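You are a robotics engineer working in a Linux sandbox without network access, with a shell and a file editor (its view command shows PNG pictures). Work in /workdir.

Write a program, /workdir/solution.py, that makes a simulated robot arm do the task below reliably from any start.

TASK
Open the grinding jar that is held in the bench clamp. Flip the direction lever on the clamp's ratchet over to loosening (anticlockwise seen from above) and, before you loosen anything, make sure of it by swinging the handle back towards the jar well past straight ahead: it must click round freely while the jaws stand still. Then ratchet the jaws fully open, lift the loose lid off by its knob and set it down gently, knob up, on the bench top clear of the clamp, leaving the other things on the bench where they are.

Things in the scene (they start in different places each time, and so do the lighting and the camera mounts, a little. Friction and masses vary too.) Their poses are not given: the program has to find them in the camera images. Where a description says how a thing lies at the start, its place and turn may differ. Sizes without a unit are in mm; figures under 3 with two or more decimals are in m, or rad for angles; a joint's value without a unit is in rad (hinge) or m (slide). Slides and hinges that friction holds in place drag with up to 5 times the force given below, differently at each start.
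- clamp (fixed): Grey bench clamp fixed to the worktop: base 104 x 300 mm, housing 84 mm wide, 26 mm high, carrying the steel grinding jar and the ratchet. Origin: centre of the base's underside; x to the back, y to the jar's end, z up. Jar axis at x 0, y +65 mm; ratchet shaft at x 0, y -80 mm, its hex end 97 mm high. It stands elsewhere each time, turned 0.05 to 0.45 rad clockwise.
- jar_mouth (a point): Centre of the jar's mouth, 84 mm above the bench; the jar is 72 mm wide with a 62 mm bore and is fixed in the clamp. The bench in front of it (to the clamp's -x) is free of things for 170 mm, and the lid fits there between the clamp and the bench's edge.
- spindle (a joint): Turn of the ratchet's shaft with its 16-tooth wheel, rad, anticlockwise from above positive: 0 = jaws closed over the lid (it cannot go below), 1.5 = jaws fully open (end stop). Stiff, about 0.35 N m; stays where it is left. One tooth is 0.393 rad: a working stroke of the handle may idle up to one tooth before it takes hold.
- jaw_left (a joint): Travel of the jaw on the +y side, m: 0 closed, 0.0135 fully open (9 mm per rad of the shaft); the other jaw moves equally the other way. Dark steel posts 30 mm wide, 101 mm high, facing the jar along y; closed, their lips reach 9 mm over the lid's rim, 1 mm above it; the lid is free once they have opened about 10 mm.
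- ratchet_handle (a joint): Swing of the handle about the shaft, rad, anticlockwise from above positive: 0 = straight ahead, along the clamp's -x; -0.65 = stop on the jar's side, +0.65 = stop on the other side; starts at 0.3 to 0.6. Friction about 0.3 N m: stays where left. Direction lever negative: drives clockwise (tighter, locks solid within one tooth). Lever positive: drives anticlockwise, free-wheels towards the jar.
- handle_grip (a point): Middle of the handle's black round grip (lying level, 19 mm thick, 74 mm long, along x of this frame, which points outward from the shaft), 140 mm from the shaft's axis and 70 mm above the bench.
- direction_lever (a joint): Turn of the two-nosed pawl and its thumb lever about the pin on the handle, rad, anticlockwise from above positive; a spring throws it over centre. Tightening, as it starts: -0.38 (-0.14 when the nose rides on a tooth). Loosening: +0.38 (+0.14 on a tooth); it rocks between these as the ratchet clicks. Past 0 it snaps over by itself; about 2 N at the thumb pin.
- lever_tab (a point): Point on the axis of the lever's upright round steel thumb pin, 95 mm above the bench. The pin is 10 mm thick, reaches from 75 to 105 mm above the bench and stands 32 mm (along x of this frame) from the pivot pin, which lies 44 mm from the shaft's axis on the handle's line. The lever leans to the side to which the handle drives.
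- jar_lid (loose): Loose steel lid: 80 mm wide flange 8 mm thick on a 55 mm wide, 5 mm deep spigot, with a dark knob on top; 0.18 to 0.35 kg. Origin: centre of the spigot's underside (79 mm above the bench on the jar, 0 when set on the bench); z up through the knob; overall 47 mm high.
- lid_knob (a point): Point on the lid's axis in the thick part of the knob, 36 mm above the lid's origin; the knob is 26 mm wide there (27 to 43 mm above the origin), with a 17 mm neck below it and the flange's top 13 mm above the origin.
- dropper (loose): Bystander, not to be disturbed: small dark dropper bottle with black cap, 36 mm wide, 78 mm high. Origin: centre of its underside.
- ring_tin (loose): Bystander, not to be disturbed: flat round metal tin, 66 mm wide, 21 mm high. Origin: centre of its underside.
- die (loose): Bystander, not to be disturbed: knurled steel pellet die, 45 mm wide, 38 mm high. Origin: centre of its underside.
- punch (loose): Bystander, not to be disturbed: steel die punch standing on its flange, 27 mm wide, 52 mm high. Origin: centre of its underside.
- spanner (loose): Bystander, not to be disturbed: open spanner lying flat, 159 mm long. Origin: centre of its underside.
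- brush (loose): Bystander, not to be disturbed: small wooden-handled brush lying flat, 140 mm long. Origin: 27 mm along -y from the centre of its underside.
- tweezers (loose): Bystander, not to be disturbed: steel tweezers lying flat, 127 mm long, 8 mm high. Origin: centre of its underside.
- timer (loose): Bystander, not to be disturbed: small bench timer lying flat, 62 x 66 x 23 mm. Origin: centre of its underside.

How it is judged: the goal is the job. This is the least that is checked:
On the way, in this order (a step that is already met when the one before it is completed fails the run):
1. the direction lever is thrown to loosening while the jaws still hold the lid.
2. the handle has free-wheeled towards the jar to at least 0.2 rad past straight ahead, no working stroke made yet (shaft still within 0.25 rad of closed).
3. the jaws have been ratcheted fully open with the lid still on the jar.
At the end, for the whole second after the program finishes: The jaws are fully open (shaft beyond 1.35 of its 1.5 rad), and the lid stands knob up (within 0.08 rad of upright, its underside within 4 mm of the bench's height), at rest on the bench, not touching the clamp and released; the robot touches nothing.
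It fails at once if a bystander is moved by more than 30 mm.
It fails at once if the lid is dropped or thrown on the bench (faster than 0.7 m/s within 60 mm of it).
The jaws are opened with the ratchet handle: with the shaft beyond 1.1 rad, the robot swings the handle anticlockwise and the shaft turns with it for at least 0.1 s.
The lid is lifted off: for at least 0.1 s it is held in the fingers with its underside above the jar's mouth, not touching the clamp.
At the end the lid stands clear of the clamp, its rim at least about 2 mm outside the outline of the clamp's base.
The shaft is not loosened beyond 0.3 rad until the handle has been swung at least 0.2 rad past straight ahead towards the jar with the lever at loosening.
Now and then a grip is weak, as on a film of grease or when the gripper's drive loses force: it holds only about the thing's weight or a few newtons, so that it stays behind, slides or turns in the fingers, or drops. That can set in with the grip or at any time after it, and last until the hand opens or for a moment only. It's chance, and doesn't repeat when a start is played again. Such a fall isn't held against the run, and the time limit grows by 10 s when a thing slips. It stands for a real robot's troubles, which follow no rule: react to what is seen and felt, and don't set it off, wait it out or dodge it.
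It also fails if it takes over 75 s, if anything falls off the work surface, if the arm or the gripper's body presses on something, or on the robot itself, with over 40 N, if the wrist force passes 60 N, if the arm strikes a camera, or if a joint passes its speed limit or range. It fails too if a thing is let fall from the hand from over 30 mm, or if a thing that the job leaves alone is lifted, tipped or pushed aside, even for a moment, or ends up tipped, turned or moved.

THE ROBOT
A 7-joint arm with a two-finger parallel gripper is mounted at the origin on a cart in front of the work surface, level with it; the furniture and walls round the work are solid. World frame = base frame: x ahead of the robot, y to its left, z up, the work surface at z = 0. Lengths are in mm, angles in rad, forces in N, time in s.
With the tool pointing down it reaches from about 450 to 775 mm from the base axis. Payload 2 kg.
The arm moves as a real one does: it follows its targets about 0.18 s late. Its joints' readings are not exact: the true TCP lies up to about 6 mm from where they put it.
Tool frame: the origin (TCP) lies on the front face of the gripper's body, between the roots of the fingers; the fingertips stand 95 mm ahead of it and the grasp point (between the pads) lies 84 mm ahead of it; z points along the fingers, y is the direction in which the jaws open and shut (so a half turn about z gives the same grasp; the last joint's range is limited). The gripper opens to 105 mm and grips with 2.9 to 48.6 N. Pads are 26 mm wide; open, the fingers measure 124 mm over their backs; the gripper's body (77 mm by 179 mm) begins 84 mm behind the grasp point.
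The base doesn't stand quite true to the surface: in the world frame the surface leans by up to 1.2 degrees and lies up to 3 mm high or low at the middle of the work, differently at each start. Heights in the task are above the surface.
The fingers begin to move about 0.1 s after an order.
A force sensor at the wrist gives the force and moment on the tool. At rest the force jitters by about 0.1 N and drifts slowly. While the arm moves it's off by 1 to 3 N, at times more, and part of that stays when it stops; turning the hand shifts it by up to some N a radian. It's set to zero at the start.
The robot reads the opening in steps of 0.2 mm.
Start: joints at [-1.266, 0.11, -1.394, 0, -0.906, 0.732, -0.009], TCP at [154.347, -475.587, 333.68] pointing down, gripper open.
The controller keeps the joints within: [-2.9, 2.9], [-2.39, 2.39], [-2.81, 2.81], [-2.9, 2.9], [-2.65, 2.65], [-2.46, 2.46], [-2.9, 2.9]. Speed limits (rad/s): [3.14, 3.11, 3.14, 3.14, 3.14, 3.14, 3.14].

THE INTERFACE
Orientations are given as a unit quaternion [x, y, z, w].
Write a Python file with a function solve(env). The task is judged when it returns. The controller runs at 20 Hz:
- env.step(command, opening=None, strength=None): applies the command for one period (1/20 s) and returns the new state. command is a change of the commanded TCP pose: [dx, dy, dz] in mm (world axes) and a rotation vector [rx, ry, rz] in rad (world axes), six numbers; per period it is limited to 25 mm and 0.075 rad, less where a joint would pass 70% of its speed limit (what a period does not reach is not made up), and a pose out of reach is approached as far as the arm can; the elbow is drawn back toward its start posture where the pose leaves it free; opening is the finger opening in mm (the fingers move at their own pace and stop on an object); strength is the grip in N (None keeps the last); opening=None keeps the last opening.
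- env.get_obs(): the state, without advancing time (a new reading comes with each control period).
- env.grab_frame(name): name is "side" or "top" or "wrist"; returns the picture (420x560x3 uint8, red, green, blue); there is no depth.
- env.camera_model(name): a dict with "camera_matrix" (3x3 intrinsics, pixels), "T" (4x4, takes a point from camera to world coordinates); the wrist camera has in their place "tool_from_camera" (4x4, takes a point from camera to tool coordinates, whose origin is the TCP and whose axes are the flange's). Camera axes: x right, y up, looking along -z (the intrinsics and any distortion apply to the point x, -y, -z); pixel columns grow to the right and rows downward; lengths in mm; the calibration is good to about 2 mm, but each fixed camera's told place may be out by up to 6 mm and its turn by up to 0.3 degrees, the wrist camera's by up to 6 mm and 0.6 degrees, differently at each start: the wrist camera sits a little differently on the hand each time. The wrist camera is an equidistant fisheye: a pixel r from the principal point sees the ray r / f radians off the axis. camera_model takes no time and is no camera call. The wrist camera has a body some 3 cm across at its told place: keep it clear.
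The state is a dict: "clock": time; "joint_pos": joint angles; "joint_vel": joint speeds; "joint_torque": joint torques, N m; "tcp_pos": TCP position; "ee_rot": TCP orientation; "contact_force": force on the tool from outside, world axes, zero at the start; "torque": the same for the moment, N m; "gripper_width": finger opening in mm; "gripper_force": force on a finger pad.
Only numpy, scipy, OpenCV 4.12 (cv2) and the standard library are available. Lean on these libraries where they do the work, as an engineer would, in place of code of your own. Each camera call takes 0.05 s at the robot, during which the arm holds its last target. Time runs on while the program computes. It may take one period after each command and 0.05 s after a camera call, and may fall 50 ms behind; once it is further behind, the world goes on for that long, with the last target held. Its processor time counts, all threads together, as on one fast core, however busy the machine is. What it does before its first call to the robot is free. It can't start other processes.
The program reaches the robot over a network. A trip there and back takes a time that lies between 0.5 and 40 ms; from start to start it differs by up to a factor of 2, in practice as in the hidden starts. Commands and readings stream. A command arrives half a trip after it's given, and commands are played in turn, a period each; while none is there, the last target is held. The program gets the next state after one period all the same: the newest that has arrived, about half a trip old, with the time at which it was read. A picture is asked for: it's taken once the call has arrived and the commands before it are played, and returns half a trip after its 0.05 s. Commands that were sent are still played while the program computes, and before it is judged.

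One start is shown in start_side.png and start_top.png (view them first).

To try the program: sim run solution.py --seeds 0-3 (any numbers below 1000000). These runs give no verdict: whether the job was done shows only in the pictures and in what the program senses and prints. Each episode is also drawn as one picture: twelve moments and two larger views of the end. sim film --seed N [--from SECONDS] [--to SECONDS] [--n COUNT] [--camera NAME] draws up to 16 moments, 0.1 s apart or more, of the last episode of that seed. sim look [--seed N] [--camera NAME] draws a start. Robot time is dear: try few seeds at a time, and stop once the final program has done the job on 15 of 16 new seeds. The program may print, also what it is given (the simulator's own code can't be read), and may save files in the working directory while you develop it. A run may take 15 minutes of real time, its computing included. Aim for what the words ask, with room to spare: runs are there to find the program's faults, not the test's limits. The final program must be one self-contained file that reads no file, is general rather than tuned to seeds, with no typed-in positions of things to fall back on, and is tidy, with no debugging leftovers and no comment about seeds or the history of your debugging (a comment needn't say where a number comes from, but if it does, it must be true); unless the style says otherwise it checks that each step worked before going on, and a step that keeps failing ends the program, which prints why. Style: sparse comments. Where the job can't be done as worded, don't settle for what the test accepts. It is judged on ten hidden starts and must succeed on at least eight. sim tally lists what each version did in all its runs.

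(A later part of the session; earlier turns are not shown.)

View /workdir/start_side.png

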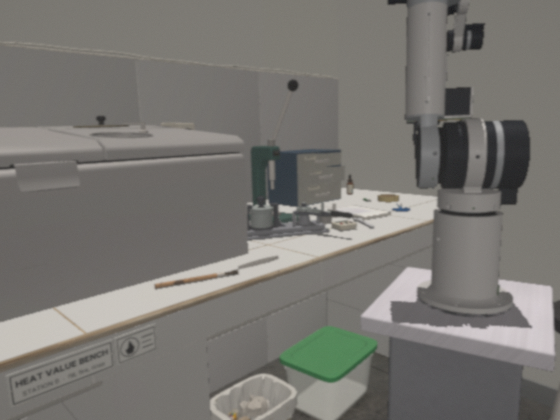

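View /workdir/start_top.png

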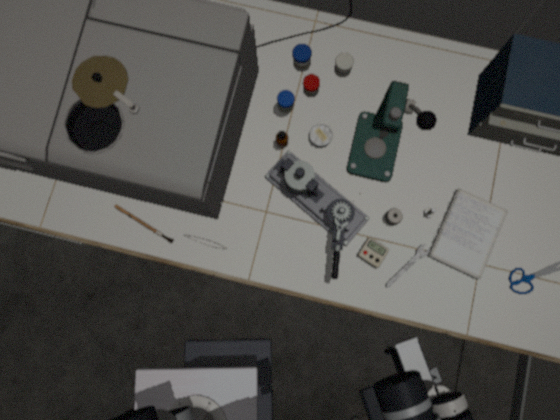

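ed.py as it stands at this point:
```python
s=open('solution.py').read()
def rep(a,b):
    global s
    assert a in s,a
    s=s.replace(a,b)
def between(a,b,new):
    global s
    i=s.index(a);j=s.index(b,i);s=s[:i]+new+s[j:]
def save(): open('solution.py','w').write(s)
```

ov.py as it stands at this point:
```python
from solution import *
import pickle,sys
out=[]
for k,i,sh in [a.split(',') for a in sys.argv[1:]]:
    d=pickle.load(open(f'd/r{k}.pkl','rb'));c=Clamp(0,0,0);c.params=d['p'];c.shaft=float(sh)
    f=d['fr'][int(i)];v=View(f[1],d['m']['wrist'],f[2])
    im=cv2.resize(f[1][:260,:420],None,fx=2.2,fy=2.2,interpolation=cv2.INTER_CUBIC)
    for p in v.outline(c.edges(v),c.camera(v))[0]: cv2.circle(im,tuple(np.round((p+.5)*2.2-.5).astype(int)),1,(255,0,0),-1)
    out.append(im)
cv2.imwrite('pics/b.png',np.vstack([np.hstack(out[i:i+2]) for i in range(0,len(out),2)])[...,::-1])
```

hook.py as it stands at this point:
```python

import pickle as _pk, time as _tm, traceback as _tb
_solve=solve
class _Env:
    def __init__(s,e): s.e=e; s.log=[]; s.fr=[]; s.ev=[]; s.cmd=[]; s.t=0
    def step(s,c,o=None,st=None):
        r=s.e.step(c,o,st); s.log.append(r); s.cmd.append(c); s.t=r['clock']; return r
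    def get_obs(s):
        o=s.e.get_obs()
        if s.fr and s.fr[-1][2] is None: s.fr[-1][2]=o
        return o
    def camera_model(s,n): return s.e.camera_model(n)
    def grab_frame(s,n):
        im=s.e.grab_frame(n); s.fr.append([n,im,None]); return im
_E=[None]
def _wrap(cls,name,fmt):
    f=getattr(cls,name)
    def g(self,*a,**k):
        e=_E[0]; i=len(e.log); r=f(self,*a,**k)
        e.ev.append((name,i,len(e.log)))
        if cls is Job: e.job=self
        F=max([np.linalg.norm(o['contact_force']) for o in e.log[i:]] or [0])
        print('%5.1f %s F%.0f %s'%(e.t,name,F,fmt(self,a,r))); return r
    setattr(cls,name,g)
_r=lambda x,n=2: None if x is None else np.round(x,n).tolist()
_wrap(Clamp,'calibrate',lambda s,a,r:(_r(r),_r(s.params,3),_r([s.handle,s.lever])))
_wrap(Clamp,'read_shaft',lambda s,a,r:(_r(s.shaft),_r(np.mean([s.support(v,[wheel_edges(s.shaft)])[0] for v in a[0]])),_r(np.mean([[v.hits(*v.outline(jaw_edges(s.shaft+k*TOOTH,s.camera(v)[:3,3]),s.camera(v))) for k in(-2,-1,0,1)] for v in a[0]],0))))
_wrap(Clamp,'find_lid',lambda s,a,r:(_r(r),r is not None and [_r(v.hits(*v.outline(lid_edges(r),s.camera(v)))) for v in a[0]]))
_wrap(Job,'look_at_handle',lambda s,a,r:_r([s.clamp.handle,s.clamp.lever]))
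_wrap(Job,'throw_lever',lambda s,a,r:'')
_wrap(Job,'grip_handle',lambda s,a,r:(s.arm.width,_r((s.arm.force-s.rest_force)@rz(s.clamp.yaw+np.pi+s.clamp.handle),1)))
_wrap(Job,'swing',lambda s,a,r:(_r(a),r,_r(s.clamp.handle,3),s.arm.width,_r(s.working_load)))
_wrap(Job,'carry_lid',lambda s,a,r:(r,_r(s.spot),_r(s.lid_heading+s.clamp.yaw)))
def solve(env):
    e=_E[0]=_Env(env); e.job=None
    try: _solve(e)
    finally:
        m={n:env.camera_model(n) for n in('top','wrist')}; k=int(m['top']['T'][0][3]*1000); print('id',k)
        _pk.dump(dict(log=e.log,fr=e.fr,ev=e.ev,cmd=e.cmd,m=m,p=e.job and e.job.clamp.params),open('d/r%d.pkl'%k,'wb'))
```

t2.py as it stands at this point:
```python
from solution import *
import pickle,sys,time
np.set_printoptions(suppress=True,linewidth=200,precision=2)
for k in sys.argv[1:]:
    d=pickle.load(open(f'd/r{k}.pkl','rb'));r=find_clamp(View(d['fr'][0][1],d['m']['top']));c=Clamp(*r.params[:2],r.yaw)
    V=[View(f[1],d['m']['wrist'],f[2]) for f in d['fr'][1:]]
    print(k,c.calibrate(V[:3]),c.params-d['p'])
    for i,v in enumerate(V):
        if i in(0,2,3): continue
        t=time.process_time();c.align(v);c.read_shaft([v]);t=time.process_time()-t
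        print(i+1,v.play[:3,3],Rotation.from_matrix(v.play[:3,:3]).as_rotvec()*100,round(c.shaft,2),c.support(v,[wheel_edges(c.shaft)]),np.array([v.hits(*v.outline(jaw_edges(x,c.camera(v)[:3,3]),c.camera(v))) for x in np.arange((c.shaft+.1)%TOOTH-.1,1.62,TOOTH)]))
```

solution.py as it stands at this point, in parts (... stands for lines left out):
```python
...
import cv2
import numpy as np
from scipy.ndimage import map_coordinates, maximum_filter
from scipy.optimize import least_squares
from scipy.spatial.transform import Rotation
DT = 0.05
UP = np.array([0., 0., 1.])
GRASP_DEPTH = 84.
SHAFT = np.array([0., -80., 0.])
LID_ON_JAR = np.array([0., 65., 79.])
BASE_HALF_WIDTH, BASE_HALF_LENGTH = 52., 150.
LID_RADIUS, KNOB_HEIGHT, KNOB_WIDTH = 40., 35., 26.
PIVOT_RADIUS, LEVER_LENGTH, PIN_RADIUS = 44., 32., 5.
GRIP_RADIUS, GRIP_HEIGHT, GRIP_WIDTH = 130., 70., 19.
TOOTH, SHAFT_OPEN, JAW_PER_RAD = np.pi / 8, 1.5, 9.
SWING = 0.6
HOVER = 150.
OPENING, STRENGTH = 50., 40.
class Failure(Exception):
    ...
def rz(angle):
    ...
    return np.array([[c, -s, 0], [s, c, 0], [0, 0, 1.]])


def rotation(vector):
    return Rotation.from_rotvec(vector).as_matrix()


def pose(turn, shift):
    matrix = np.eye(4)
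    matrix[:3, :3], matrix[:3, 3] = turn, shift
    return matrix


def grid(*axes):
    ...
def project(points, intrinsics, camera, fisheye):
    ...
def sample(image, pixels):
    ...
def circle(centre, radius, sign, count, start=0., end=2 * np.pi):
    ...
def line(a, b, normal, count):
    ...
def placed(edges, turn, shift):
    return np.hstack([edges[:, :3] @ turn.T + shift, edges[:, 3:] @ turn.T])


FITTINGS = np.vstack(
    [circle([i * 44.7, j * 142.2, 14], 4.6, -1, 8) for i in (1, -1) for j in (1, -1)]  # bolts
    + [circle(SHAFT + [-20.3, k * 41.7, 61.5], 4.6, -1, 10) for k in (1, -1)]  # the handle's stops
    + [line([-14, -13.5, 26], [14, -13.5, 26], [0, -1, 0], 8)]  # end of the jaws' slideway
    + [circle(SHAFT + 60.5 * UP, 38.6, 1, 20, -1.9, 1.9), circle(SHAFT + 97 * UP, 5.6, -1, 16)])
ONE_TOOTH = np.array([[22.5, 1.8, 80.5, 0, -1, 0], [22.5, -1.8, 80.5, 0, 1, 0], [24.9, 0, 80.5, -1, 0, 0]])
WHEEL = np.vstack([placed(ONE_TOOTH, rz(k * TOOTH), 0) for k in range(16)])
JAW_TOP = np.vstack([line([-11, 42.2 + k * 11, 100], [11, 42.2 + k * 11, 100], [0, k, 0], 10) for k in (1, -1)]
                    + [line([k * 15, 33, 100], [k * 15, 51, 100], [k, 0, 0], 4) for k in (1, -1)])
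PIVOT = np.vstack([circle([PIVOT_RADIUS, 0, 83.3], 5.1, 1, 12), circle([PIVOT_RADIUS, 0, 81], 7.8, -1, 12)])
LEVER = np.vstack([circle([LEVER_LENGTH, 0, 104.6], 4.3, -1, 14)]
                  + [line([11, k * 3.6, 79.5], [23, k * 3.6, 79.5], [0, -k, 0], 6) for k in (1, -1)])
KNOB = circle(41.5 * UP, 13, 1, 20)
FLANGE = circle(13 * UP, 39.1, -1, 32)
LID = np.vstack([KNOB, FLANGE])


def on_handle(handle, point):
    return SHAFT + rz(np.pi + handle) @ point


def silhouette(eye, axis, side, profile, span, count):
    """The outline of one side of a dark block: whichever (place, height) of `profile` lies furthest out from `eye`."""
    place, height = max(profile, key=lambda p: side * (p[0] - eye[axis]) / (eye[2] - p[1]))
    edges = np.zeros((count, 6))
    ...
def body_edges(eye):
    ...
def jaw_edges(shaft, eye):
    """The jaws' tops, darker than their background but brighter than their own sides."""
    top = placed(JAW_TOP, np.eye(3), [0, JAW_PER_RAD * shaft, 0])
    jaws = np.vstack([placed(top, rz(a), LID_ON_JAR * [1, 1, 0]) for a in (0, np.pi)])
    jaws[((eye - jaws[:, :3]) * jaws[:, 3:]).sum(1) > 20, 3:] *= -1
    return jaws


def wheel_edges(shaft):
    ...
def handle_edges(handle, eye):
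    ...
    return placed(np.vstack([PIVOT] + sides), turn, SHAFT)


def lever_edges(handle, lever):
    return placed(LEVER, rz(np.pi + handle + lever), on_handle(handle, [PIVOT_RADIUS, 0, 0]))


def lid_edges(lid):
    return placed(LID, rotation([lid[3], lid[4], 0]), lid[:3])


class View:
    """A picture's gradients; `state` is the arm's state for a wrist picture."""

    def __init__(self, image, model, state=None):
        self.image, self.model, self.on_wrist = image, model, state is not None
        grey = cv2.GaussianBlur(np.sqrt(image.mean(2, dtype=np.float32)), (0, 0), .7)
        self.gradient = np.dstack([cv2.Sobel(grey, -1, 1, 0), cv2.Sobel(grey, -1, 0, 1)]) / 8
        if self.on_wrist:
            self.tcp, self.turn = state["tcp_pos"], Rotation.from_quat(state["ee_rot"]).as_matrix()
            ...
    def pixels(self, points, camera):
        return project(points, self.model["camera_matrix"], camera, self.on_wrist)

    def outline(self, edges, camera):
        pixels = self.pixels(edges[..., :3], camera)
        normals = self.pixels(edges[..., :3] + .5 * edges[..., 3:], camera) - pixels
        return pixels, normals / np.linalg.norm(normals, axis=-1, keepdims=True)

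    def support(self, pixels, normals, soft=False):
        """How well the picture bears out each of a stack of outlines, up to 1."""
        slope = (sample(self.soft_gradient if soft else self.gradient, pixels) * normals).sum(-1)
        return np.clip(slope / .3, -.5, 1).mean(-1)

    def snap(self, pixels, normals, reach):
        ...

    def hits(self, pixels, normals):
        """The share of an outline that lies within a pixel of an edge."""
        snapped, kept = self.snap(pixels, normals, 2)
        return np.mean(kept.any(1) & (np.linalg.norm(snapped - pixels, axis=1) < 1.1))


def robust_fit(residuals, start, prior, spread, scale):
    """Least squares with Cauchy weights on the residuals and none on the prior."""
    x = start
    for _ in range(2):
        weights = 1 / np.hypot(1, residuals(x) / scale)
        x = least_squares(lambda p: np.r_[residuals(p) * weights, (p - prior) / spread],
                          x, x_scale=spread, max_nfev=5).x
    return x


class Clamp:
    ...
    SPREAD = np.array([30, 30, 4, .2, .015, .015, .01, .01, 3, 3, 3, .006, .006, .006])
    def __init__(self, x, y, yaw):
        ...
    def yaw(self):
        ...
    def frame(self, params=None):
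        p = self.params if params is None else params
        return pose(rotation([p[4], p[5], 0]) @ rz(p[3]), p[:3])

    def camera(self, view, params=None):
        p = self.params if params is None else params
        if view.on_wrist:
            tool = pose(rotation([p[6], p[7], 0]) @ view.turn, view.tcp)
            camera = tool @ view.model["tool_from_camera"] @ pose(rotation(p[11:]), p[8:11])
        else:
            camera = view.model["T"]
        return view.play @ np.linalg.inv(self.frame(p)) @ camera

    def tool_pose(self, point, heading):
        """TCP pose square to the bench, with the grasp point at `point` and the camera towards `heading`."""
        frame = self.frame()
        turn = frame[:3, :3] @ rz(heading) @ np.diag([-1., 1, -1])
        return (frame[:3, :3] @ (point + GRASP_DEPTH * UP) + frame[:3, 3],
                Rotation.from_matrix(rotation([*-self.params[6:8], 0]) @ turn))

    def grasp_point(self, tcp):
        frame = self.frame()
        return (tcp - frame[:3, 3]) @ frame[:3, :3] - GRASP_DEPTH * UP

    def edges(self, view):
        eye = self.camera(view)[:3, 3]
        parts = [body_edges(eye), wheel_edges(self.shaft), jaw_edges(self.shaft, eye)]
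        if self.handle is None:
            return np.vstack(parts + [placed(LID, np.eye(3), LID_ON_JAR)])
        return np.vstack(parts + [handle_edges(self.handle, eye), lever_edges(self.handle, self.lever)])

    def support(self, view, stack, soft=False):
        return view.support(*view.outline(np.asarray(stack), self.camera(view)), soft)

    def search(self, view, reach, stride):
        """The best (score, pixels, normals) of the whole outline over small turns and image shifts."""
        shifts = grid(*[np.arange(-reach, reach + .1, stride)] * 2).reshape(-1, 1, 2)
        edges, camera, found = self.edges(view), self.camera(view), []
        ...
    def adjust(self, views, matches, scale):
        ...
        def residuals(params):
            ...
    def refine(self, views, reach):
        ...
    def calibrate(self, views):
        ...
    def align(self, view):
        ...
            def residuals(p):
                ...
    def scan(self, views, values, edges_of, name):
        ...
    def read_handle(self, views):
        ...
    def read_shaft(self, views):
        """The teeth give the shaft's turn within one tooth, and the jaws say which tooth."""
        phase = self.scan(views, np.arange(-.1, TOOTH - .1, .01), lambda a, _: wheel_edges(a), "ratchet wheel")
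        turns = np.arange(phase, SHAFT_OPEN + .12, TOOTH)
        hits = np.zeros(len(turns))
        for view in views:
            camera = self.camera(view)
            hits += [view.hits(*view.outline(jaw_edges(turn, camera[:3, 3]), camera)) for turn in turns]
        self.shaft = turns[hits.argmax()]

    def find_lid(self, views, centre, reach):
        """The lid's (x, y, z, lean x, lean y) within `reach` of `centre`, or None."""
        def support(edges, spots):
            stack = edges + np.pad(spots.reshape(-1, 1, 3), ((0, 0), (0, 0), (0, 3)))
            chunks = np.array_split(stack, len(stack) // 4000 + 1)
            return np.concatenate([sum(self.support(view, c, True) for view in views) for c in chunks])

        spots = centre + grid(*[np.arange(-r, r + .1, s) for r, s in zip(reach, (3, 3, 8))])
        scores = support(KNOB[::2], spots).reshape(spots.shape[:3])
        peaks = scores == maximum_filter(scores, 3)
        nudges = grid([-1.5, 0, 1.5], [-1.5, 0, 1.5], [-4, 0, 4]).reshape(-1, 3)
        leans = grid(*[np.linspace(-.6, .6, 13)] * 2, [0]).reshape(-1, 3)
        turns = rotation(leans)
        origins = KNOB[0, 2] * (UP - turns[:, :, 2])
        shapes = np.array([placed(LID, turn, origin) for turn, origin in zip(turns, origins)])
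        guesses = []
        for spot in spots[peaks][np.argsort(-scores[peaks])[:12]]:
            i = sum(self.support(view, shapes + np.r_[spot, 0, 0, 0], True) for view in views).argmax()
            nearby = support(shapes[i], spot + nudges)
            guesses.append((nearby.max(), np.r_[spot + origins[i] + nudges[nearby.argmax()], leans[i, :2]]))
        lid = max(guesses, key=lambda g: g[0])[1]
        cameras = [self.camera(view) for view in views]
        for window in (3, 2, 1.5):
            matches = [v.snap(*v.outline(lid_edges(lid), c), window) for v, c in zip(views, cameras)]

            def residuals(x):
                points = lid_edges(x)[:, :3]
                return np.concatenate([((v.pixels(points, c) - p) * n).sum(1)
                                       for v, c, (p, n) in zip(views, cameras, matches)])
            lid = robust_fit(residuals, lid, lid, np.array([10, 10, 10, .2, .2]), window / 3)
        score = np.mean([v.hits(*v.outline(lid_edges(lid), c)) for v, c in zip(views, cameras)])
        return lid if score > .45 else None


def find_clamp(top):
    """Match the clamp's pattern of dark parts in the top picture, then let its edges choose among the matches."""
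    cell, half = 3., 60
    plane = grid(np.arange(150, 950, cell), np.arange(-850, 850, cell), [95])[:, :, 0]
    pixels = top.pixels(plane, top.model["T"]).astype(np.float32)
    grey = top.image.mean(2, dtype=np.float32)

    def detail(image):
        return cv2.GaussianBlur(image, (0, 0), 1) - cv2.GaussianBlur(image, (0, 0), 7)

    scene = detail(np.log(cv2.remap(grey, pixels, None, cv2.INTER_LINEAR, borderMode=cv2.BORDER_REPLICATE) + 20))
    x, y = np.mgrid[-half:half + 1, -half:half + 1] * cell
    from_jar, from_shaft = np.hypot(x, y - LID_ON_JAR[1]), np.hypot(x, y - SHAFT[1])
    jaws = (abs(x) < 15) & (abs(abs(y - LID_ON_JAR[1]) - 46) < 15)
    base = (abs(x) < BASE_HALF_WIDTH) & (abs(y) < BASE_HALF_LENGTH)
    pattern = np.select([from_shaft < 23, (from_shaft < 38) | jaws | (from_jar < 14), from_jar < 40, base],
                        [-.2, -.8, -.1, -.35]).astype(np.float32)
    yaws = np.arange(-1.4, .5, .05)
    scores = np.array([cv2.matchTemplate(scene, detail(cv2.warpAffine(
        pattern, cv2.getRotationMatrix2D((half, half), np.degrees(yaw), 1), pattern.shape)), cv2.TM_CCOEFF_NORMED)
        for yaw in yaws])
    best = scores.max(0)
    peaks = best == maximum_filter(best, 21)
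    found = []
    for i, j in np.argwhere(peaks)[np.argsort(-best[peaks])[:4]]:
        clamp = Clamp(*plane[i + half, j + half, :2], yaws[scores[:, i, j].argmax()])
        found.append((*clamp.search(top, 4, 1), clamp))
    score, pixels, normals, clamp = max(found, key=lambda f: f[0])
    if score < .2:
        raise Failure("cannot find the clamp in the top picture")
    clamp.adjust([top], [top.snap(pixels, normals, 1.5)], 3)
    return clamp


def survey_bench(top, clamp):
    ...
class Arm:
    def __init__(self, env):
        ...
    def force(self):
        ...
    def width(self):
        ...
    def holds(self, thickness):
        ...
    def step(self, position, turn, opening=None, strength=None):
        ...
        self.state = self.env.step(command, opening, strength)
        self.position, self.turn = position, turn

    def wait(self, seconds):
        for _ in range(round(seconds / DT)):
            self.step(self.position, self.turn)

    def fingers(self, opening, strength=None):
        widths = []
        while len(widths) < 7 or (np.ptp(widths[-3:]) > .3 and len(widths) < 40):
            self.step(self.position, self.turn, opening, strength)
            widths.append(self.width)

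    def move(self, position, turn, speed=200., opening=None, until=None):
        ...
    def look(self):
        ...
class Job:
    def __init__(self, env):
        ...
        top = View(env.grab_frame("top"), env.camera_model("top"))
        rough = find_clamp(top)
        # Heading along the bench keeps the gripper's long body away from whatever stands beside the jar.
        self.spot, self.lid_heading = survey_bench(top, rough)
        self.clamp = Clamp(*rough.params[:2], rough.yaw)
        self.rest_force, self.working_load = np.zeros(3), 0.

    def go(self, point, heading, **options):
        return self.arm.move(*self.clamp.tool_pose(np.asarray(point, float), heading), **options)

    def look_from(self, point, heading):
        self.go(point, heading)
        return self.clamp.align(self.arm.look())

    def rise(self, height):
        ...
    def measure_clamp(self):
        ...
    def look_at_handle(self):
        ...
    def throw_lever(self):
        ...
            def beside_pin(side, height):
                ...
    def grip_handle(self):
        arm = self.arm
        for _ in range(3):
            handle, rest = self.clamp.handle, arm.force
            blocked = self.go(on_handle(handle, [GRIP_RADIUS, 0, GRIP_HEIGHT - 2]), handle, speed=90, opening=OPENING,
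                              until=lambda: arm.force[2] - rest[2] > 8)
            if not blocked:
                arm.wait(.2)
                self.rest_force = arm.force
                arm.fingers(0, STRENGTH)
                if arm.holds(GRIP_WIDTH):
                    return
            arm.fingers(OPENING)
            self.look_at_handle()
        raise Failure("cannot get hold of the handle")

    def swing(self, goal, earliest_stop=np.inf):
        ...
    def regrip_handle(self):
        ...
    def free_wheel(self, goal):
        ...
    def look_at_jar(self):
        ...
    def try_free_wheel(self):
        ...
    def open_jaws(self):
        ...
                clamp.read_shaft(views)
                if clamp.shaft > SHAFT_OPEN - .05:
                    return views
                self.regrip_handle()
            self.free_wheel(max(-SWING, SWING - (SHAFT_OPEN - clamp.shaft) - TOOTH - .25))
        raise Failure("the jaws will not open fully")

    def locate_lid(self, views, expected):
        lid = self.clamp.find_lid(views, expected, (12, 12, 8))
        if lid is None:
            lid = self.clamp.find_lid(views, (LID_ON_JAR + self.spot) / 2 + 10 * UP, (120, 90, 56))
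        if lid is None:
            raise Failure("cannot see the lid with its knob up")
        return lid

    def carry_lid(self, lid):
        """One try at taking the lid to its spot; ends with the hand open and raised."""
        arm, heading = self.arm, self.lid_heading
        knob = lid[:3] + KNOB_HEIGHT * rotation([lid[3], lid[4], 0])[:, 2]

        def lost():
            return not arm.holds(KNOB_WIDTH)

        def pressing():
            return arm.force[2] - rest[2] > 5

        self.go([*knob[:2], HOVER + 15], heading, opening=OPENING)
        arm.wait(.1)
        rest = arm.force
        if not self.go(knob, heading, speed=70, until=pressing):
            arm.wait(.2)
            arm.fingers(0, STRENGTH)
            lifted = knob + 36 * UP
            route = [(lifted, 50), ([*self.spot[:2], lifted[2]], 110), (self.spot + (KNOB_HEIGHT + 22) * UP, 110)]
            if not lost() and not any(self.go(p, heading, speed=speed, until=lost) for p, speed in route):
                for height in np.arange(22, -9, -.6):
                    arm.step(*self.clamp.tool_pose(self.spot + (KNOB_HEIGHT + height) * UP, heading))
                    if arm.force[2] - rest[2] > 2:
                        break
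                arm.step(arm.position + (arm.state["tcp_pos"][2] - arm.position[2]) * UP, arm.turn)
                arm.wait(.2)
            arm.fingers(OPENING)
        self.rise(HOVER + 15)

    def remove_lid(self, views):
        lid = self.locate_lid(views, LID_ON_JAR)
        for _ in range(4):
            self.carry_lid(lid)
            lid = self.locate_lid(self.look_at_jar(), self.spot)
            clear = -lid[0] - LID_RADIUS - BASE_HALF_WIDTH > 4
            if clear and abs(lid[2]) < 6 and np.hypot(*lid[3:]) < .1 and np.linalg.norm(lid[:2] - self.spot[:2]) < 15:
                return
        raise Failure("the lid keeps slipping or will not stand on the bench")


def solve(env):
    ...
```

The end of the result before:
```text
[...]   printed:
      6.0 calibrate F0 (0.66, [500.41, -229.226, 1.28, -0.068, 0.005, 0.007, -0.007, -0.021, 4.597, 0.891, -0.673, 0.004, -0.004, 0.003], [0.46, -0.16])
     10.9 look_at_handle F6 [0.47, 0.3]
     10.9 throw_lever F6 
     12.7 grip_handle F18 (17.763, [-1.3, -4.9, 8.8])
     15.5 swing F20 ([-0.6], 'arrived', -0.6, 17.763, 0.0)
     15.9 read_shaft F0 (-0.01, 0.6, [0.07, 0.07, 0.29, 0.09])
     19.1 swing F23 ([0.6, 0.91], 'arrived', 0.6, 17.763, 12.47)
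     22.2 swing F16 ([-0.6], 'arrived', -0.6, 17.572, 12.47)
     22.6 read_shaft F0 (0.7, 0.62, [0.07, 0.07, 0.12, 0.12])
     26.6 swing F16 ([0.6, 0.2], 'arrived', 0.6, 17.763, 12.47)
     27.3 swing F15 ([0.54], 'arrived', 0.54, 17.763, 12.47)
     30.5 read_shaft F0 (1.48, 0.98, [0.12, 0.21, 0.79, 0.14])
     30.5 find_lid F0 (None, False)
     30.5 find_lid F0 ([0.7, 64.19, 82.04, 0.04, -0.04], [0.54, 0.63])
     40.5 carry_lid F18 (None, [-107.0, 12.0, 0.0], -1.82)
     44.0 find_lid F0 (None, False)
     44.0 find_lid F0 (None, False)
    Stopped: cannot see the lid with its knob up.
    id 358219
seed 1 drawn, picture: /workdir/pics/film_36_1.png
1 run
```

```bash
cd /workdir; sed -i "s/v=View(f\[1\],d\['m'\]\['wrist'\],f\[2\])$/v=c.align(View(f[1],d['m']['wrist'],f[2]));print(v.play[:3,3],Rotation.from_matrix(v.play[:3,:3]).as_rotvec())/" ov.py; python3 pl.py 358219 10 44; python3 ov.py 353714,5,0 358219,6,0.7 358219,7,1.5 358219,8,1.5 358219,9,1.5 358219,10,1.5
```

View /workdir/pics/b.png

View /workdir/pics/a.png

```text
[-1.97060441  1.2868725   0.0852254 ] [-3.22783649e-04  2.13988064e-05  2.24705661e-03]
[ 1.67035363  0.14356334 -0.08335021] [1.43673570e-04 1.08142275e-05 1.29132848e-03]
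[-0.31477498 -0.6453341  -0.6485177 ] [2.28747132e-04 7.16758434e-05 3.35183336e-03]
[-0.74419968 -0.53442228 -0.1930025 ] [0.0002034  0.00041642 0.00175589]
[-0.80820302 -0.49169119 -0.35279339] [0.00052113 0.00019732 0.00169645]
[-0.38983539 -0.5850929  -0.80732349] [0.00038158 0.00043609 0.00187929]
```

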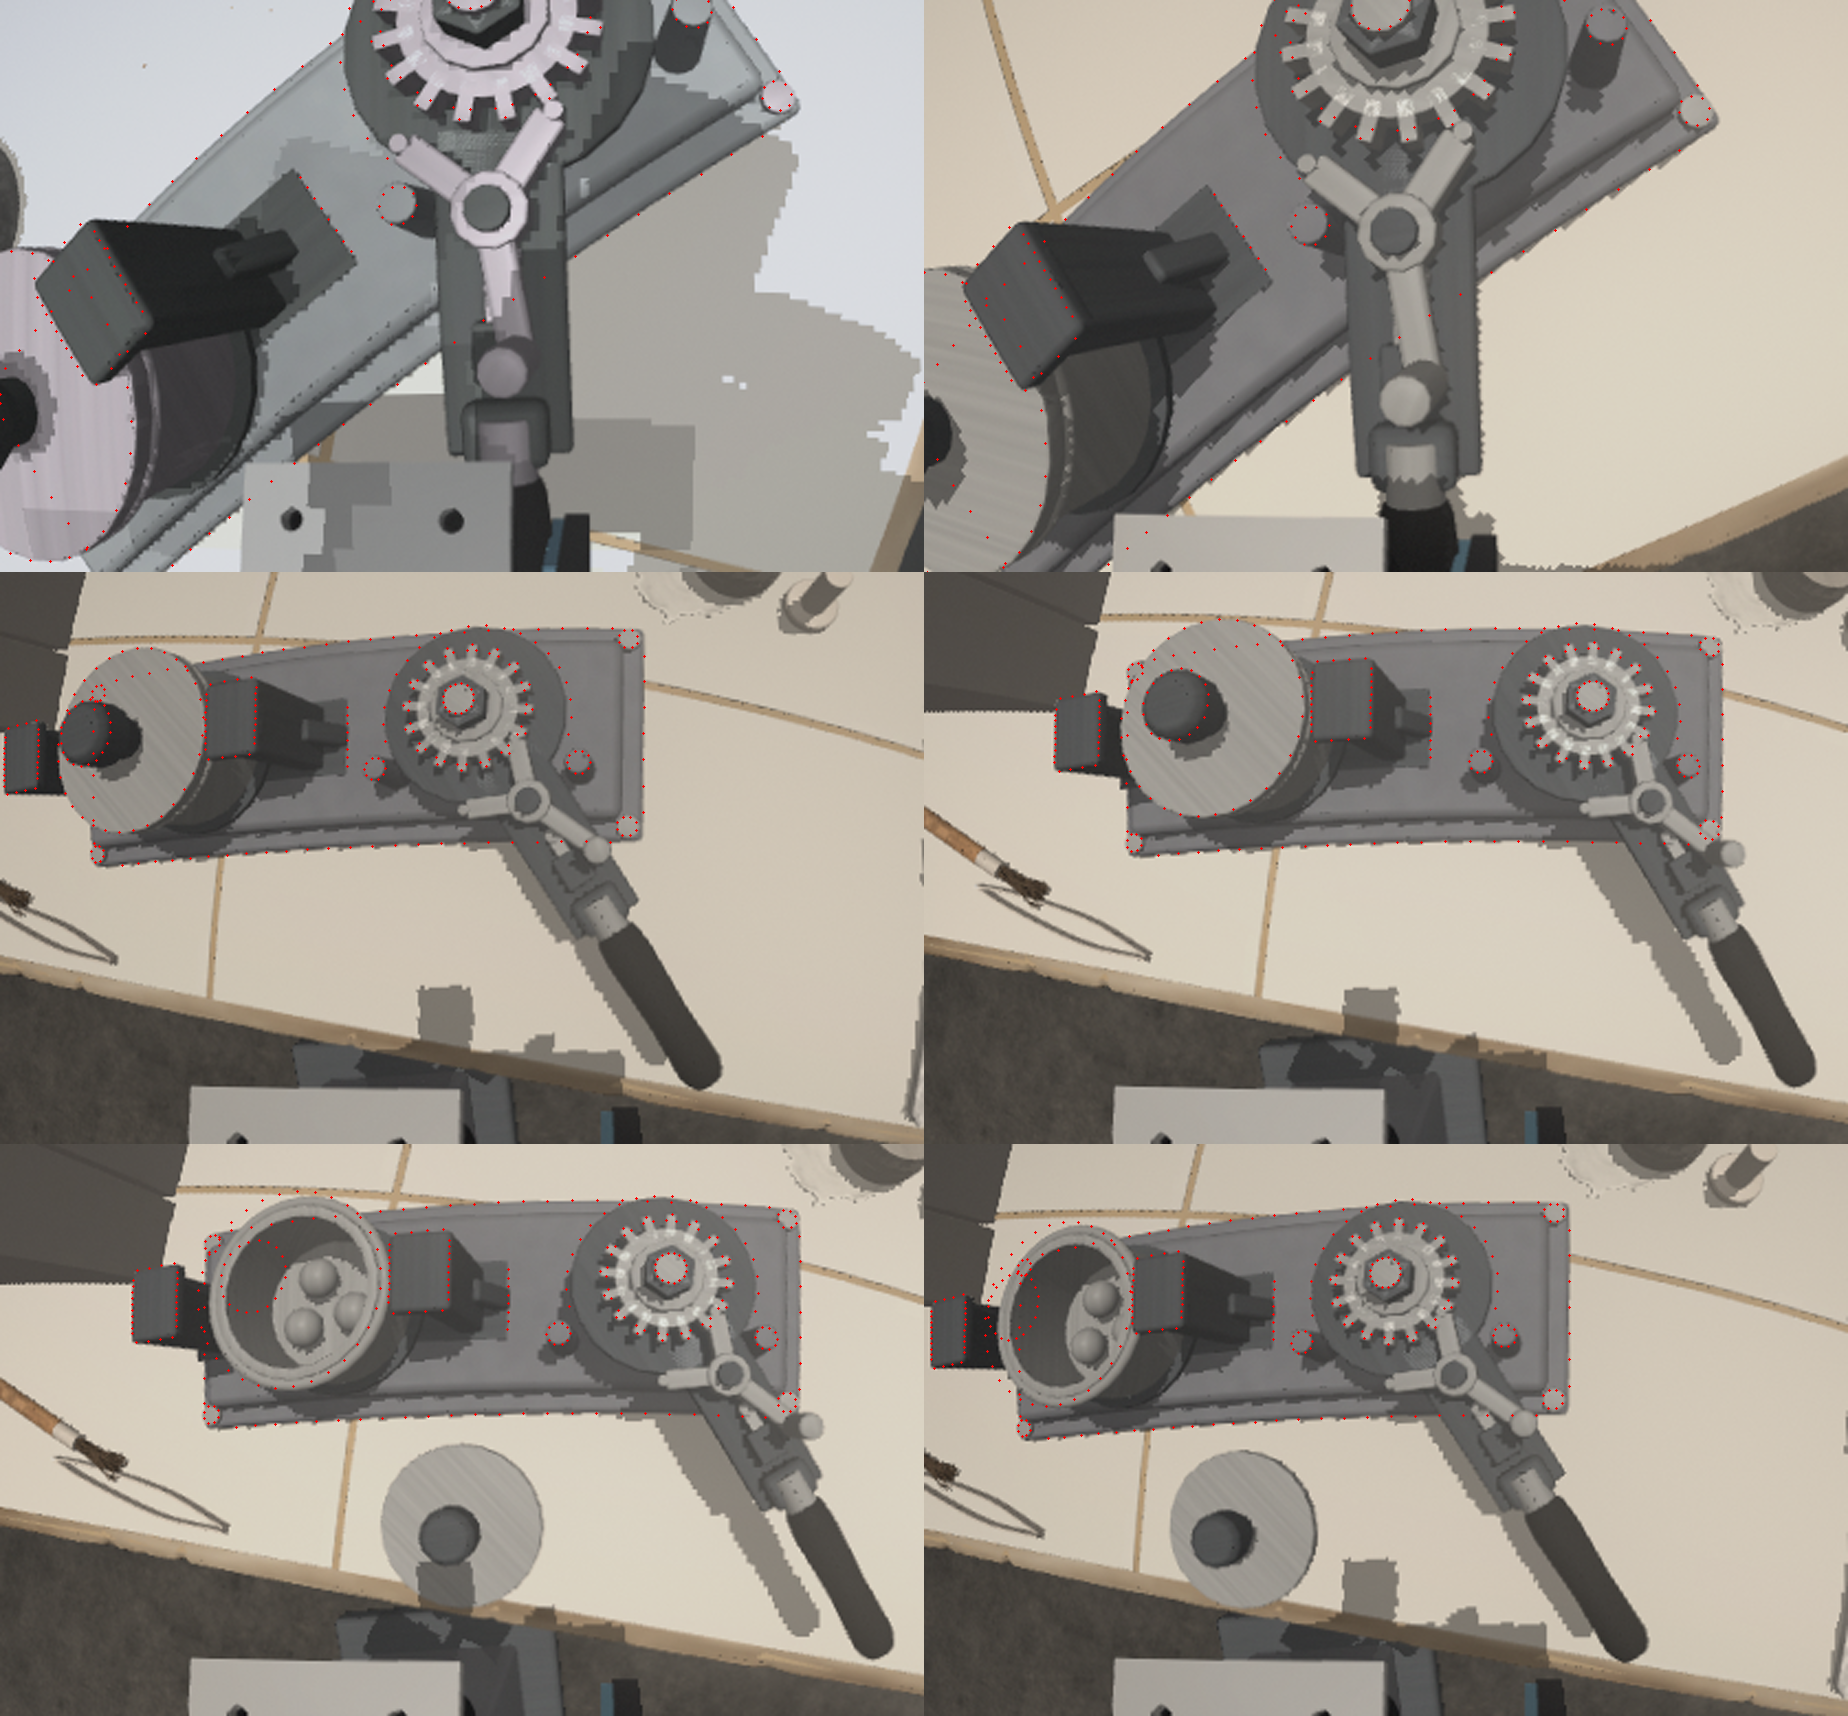

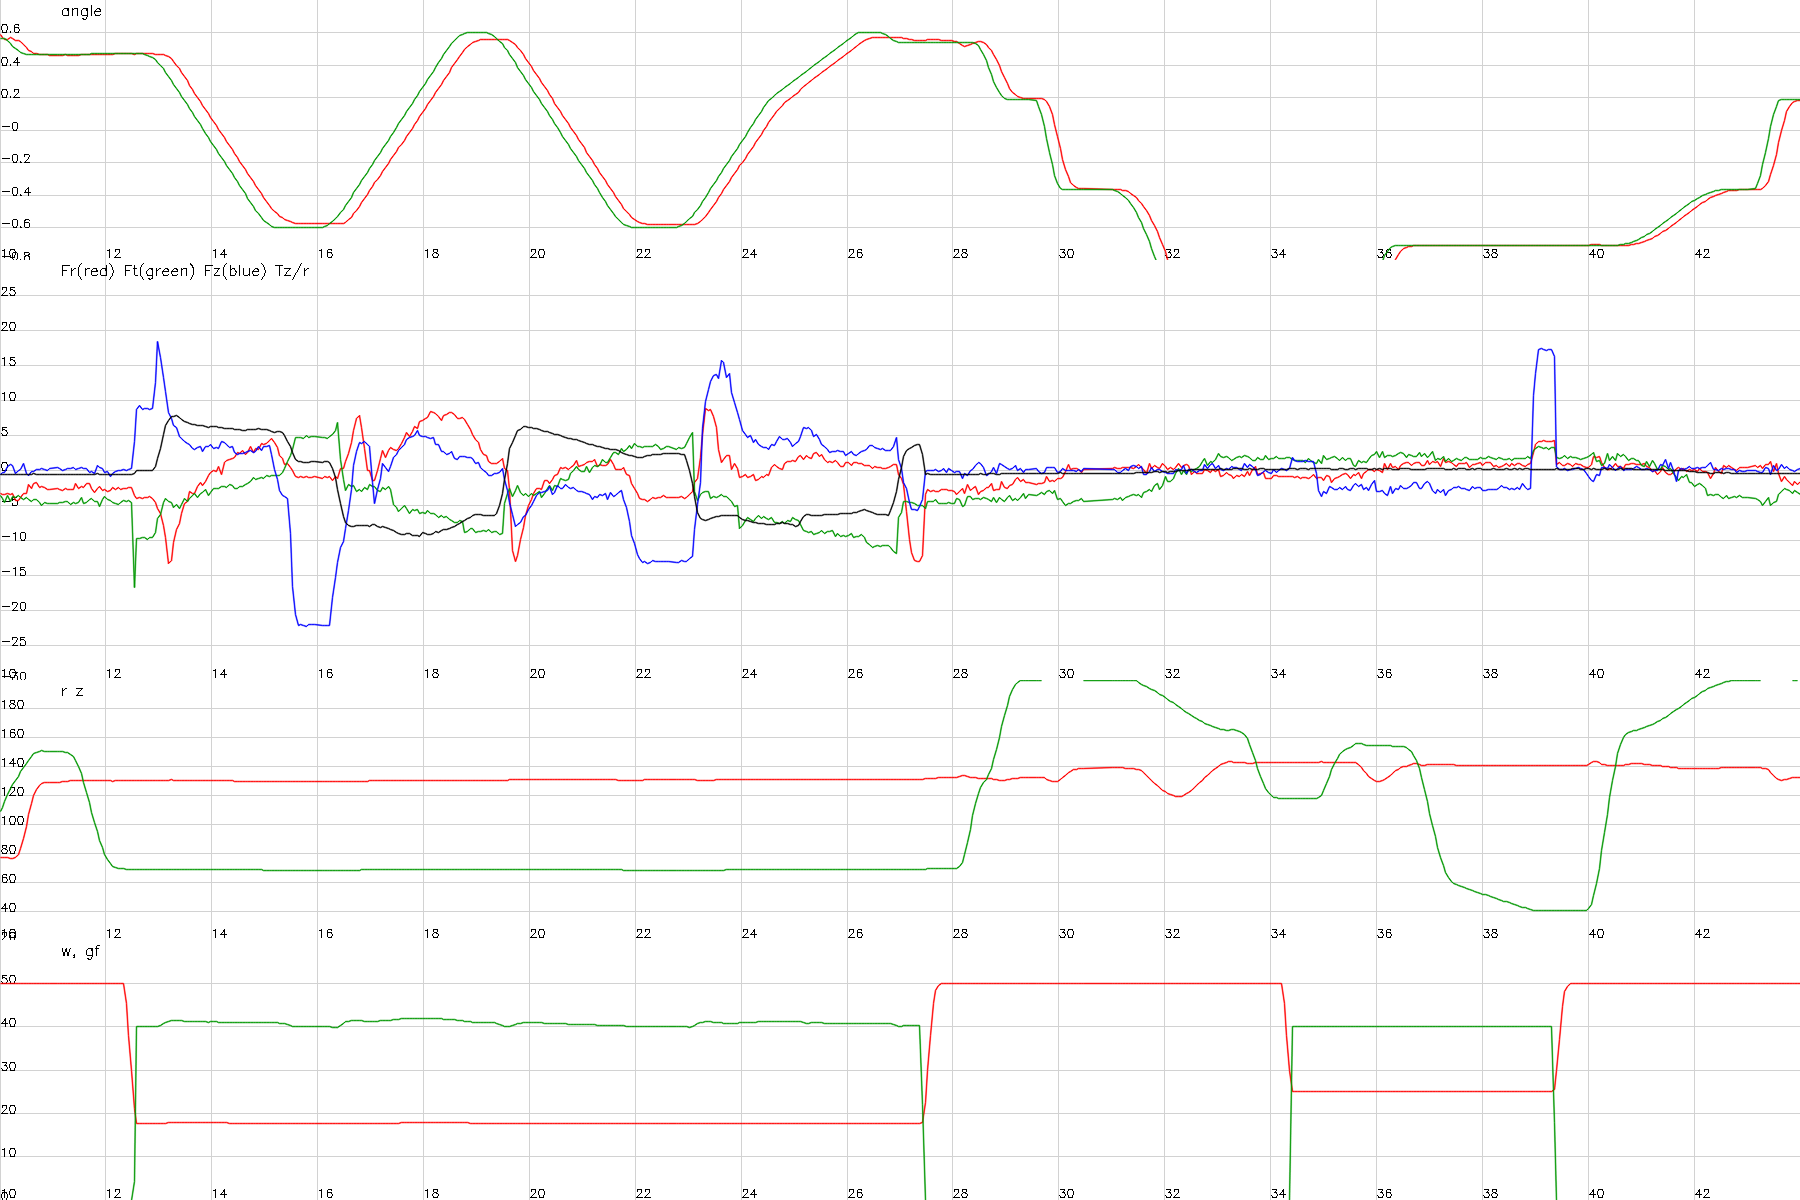

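```bash
cd /workdir; python3 - <<'E'
from ed import *
between("    def support(self, pixels","def robust_fit",'''    def support(self, pixels, normals, soft=False, signed=True):
        """How well the picture bears out each of a stack of outlines, up to 1."""
        slope = (sample(self.soft_gradient if soft else self.gradient, pixels) * normals).sum(-1)
        return np.clip(np.where(signed, slope, abs(slope)) / .3, -.5, 1).mean(-1)

    def snap(self, pixels, normals, reach, signed=True):
        """The strongest edge along each normal; the normal is zeroed where there is none."""
        steps = np.arange(-reach, reach + .01, .25)
        along = (pixels[:, None] + steps[:, None] * normals[:, None]).astype(np.float32)
        slope = (cv2.remap(self.gradient, along, None, cv2.INTER_CUBIC) * normals[:, None]).sum(-1)
        slope = np.where(signed, slope.T, abs(slope.T))
        best = slope.argmax(0)
        found = (slope.max(0) > .12) & (best > 0) & (best < len(steps) - 1)
        return pixels + steps[best, None] * normals, normals * found[:, None]

    def hits(self, edges, camera, signed=True):
        """The share of `edges` that the picture shows within about a millimetre and a half."""
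        distance = np.linalg.norm(edges[:, :3] - camera[:3, 3], axis=1).min()
        reach = 1.7 * self.model["camera_matrix"][0, 0] / distance
        return self.snap(*self.outline(edges, camera), reach, signed)[1].any(1).mean()


''')
rep("view.hits(*view.outline(jaw_edges(turn, camera[:3, 3]), camera))","view.hits(jaw_edges(turn, camera[:3, 3]), camera)")
between("JAW_TOP = ","PIVOT = np",'''JAW_TOP = np.vstack([line([-11, 42.4 + k * 11, 99.5], [11, 42.4 + k * 11, 99.5], [0, k, 0], 12) for k in (1, -1)])
''')
rep("The jaws' tops, darker","The ends of the jaws' tops, darker")
between("KNOB = circle","\n\ndef on_handle",'''KNOB = circle(KNOB_HEIGHT * UP, 13, 1, 20)
LID = np.vstack([KNOB, circle(13 * UP, 39.3, -1, 32)])
ON_KNOB = np.arange(len(LID)) < len(KNOB)  # the flange may be brighter or darker than what lies behind it
''')
between("def lid_edges","\n\nclass View",'''def lid_edges(origin, turn, eye):
    edges = LID.copy()
    edges[ON_KNOB, 2] = np.where(KNOB[:, 3:] @ turn.T @ (eye - origin) > 0, 28, 43)
    return placed(edges, turn, origin)
''')
rep("placed(LID, np.eye(3), LID_ON_JAR)","lid_edges(LID_ON_JAR, np.eye(3), eye)")
rep("def pose(turn",'''def leaning(lean):
    return rotation([*lean, 0])


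def pose(turn''')
rep("rotation([p[4], p[5], 0])","leaning(p[4:6])");rep("rotation([p[6], p[7], 0])","leaning(p[6:8])")
between("    def tool_pose","    def grasp_point",'''    def tool_pose(self, point, heading, lean=(0, 0)):
        """TCP pose with the grasp point at `point` and the camera towards `heading`."""
        frame, tilt = self.frame(), leaning(lean)
        turn = frame[:3, :3] @ tilt @ rz(heading) @ np.diag([-1., 1, -1])
        return (frame[:3, :3] @ (point + GRASP_DEPTH * tilt[:, 2]) + frame[:3, 3],
                Rotation.from_matrix(leaning(-self.params[6:8]) @ turn))

''')
rep('''stack, soft=False):
        return view.support(*view.outline(np.asarray(stack), self.camera(view)), soft)''','''stack, soft=False, signed=True):
        return view.support(*view.outline(np.asarray(stack), self.camera(view)), soft, signed)''')
between("    def find_lid","\n\ndef find_clamp",'''    def fit_lid(self, views, lid):
        """Refine a guess at the lid's (x, y, z, lean x, lean y); returns its score and the pose."""
        shots = [(view, self.camera(view)) for view in views]
        for reach in (4, 2.5, 1.5):
            turn = leaning(lid[3:])
            outlines = [lid_edges(lid[:3], turn, camera[:3, 3]) for _, camera in shots]
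            matches = [v.snap(*v.outline(edges, c), reach, ON_KNOB) for (v, c), edges in zip(shots, outlines)]
            points = [(edges[:, :3] - lid[:3]) @ turn for edges in outlines]

            def residuals(x):
                return np.concatenate([((v.pixels(p @ leaning(x[3:]).T + x[:3], c) - pixels) * normals).sum(1)
                                       for (v, c), p, (pixels, normals) in zip(shots, points, matches)])
            lid = robust_fit(residuals, lid, lid, np.array([5, 5, 2, .1, .1]), reach / 4)
        return np.mean([v.hits(lid_edges(lid[:3], leaning(lid[3:]), c[:3, 3]), c, ON_KNOB) for v, c in shots]), lid

    def guess_lids(self, views):
        """Likely poses of a lid that has fallen: dark round things with a flange under them."""
        spots = grid(np.arange(-190, 100, 3), np.arange(-70, 160, 3), np.arange(0, 110, 8))
        stack = KNOB[::2] + np.pad(spots.reshape(-1, 1, 3), ((0, 0), (0, 0), (0, 3)))
        scores = np.concatenate([sum(self.support(view, chunk, True) for view in views)
                                 for chunk in np.array_split(stack, 50)]).reshape(spots.shape[:3])
        peaks = scores == maximum_filter(scores, 3)
        leans = grid(*[np.linspace(-.7, .7, 15)] * 2).reshape(-1, 2)
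        turns = [leaning(lean) for lean in leans]
        origins = [KNOB_HEIGHT * (UP - turn[:, 2]) for turn in turns]
        shapes = np.array([placed(LID, turn, origin) for turn, origin in zip(turns, origins)])
        guesses = []
        for spot in spots[peaks][np.argsort(-scores[peaks])[:80]]:
            fits = sum(self.support(view, shapes + np.r_[spot, 0, 0, 0], True, ON_KNOB) for view in views)
            guesses.append((fits.max(), np.r_[spot + origins[fits.argmax()], leans[fits.argmax()]]))
        return [lid for _, lid in sorted(guesses, key=lambda g: -g[0])[:12]]
''')
rep('''    def go(self, point, heading, **options):
        return self.arm.move(*self.clamp.tool_pose(np.asarray(point, float), heading), **options)''','''    def go(self, point, heading, lean=(0, 0), **options):
        return self.arm.move(*self.clamp.tool_pose(np.asarray(point, float), heading, lean), **options)''')
between("    def locate_lid","    def remove_lid",'''    def locate_lid(self, views):
        def best(guesses):
            return max((self.clamp.fit_lid(views, guess) for guess in guesses), key=lambda fit: fit[0])

        score, lid = best([np.r_[LID_ON_JAR, 0, 0], np.r_[self.spot, 0, 0]])
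        if score < .7:
            score, lid = best([lid] + self.clamp.guess_lids(views))
        if score < .5:
            raise Failure("cannot see the lid with its knob up")
        return lid

    def pressing(self):
        return self.arm.force[2] - self.rest_force[2] > 4

    def lid_lost(self):
        return not self.arm.holds(KNOB_WIDTH)

    def lift_lid(self, lid):
        """Take the lid by its knob; returns whether its weight is in the hand."""
        arm, heading = self.arm, self.lid_heading
        knob = lid[:3] + KNOB_HEIGHT * leaning(lid[3:])[:, 2]
        lean = lid[3:] * (np.hypot(*lid[3:]) > .1)
        self.go([*knob[:2], max(HOVER + 5, knob[2] + 40)], heading, opening=OPENING)
        self.go(knob + 40 * leaning(lean)[:, 2], heading, lean)
        arm.wait(.1)
        self.rest_force = arm.force
        if self.go(knob, heading, lean, speed=55, until=self.pressing):
            return False
        self.rest_force = arm.settled_force()
        arm.fingers(0, STRENGTH)
        over_clamp = lid[0] > -BASE_HALF_WIDTH - 10
        lifted = knob + (22 + over_clamp * max(LID_ON_JAR[2] - lid[2], 0)) * UP
        if self.lid_lost() or self.go(lifted, heading, lean, speed=60, until=self.lid_lost):
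            return False
        if self.rest_force[2] - arm.settled_force()[2] > .8:
            return True
        self.go(knob, heading, lean, speed=30, until=self.pressing)
        return False

    def set_lid_down(self):
        arm, heading = self.arm, self.lid_heading
        carried = self.clamp.grasp_point(arm.position)[2]

        def interrupted():
            return self.lid_lost() or self.pressing()

        if self.go(self.spot + carried * UP, heading, speed=140, until=self.lid_lost):
            return
        if not self.go(self.spot + (KNOB_HEIGHT + 16) * UP, heading, speed=110, until=interrupted):
            for height in KNOB_HEIGHT + np.arange(16, -9, -.5):
                arm.step(*self.clamp.tool_pose(self.spot + height * UP, heading))
                if interrupted():
                    break
        arm.step(arm.position + (arm.state["tcp_pos"][2] - arm.position[2]) * UP, arm.turn)
        arm.wait(.15)

''')
rep("self.locate_lid(views, LID_ON_JAR)","self.locate_lid(views)");rep("self.look_at_jar(), self.spot)","self.look_at_jar())")
rep("            self.carry_lid(lid)\n",'''            if self.lift_lid(lid):
                self.set_lid_down()
            self.arm.fingers(OPENING)
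            self.rise(HOVER + 15)
''')
rep("    def fingers(",'''    def settled_force(self):
        readings = []
        for _ in range(7):
            self.wait(DT)
            readings.append(self.force)
        return np.mean(readings[3:], 0)

    def fingers(''')
rep('''                arm.wait(.2)
                self.rest_force = arm.force
''','''                self.rest_force = arm.settled_force()
''')
save()
h=open('hook.py').read().replace("v.hits(*v.outline(jaw_edges(s.shaft+k*TOOTH,s.camera(v)[:3,3]),s.camera(v)))","v.hits(jaw_edges(s.shaft+k*TOOTH,s.camera(v)[:3,3]),s.camera(v))")
h='\n'.join(l for l in h.split('\n') if 'find_lid' not in l and 'carry_lid' not in l).replace("def solve(env)","""_wrap(Clamp,'guess_lids',lambda s,a,r:'')
_wrap(Job,'locate_lid',lambda s,a,r:(_r(r),[_r(v.hits(lid_edges(r[:3],leaning(r[3:]),s.clamp.camera(v)[:3,3]),s.clamp.camera(v),ON_KNOB)) for v in a[0]]))
_wrap(Job,'lift_lid',lambda s,a,r:(r,_r(s.arm.force[2]-s.rest_force[2]),s.arm.width))
_wrap(Job,'set_lid_down',lambda s,a,r:(_r(s.clamp.grasp_point(s.arm.position),1),s.arm.width))
def solve(env)""");open('hook.py','w').write(h)
t=open('t2.py').read().replace("v.hits(*v.outline(jaw_edges(x,c.camera(v)[:3,3]),c.camera(v)))","v.hits(jaw_edges(x,c.camera(v)[:3,3]),c.camera(v))")
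t+='''    if len(V)>=10:
      for W in (V[6:8],V[-2:]):
        print([c.fit_lid(W,np.r_[g,0,0]) for g in(LID_ON_JAR,[-108,15,0.])]);t=time.process_time()
        print(*sorted([c.fit_lid(W,g) for g in c.guess_lids(W)],key=lambda f:-f[0])[::3],time.process_time()-t,sep='\\n   ')
''';open('t2.py','w').write(t)
E
OMP_NUM_THREADS=1 python3 t2.py 353714 358219
```

```text
353714 0.6600325769264443 [-0.63 -0.48 -0.07  0.   -0.    0.   -0.    0.    0.11  0.04  0.04 -0.    0.    0.  ]
2 [ 0.13  0.47 -0.57] [-0.04  0.02  0.16] -0.05 [1.] [0.98 0.   0.04 0.   0.  ]
5 [-1.92  0.99  0.03] [-0.01  0.09  0.23] -0.0 [0.54] [0.5 0.  0.  0.  0. ]
358219 0.6711099258507157 [-0.36 -0.3   0.12  0.   -0.    0.   -0.    0.    0.11  0.02 -0.08  0.    0.    0.  ]
2 [ 0.25 -0.03 -0.17] [0.09 0.   0.18] -0.0 [1.] [1.   0.   0.02 0.04 0.02]
5 [1.45 0.12 0.03] [-0.06 -0.07  0.18] -0.01 [0.6] [0.5  0.   0.   0.02 0.06]
6 [1.55 0.07 0.11] [-0.01  0.02  0.16] 0.7 [0.62] [0.   0.   0.5  0.02 0.02]
7 [-0.3  -0.56 -0.43] [ 0.02 -0.01  0.35] 1.48 [0.99] [0.1  0.   0.   0.04 0.96]
8 [-0.74 -0.51 -0.01] [0.01 0.04 0.19] 1.47 [0.98] [0.06 0.   0.23 0.94]
9 [-0.8  -0.46 -0.14] [0.05 0.02 0.17] 1.48 [0.98] [0.08 0.12 0.1  0.15 0.96]
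10 [-0.41 -0.54 -0.57] [0.03 0.04 0.22] 1.47 [0.99] [0.06 0.15 0.   0.04 1.  ]
[(np.float64(0.8653846153846154), array([ 0.2 , 65.09, 78.18,  0.01, -0.01])), (np.float64(0.028846153846153848), array([-107.23,   10.48,   -0.52,   -0.07,   -0.12]))]
(np.float64(0.5576923076923077), array([ 3.48, 69.6 , 82.86,  0.39, -0.27]))
   (np.float64(0.4326923076923077), array([-24.6 ,  76.06,  48.17,  -0.11,   0.78]))
   (np.float64(0.3557692307692308), array([  1.29, 107.92,  47.55,  -0.54,  -0.23]))
   (np.float64(0.2980769230769231), array([  0.34, 120.77,  11.75,   0.51,   0.19]))
   0.8219015489999997
[(np.float64(0.4519230769230769), array([ 0.61, 61.9 , 83.27,  0.05, -0.09])), (np.float64(0.8076923076923077), array([-105.11,   11.8 ,    0.39,    0.01,   -0.01]))]
(np.float64(0.8269230769230769), array([-104.74,   11.07,    1.93,    0.01,   -0.01]))
   (np.float64(0.4326923076923077), array([-6.58, 62.2 , 95.26,  0.71,  0.71]))
   (np.float64(0.375), array([20.27, 97.24, 42.61,  0.71,  0.23]))
   (np.float64(0.3269230769230769), array([-1.67, 67.88, 90.33, -0.62, -0.33]))
   0.7806983610000002
```

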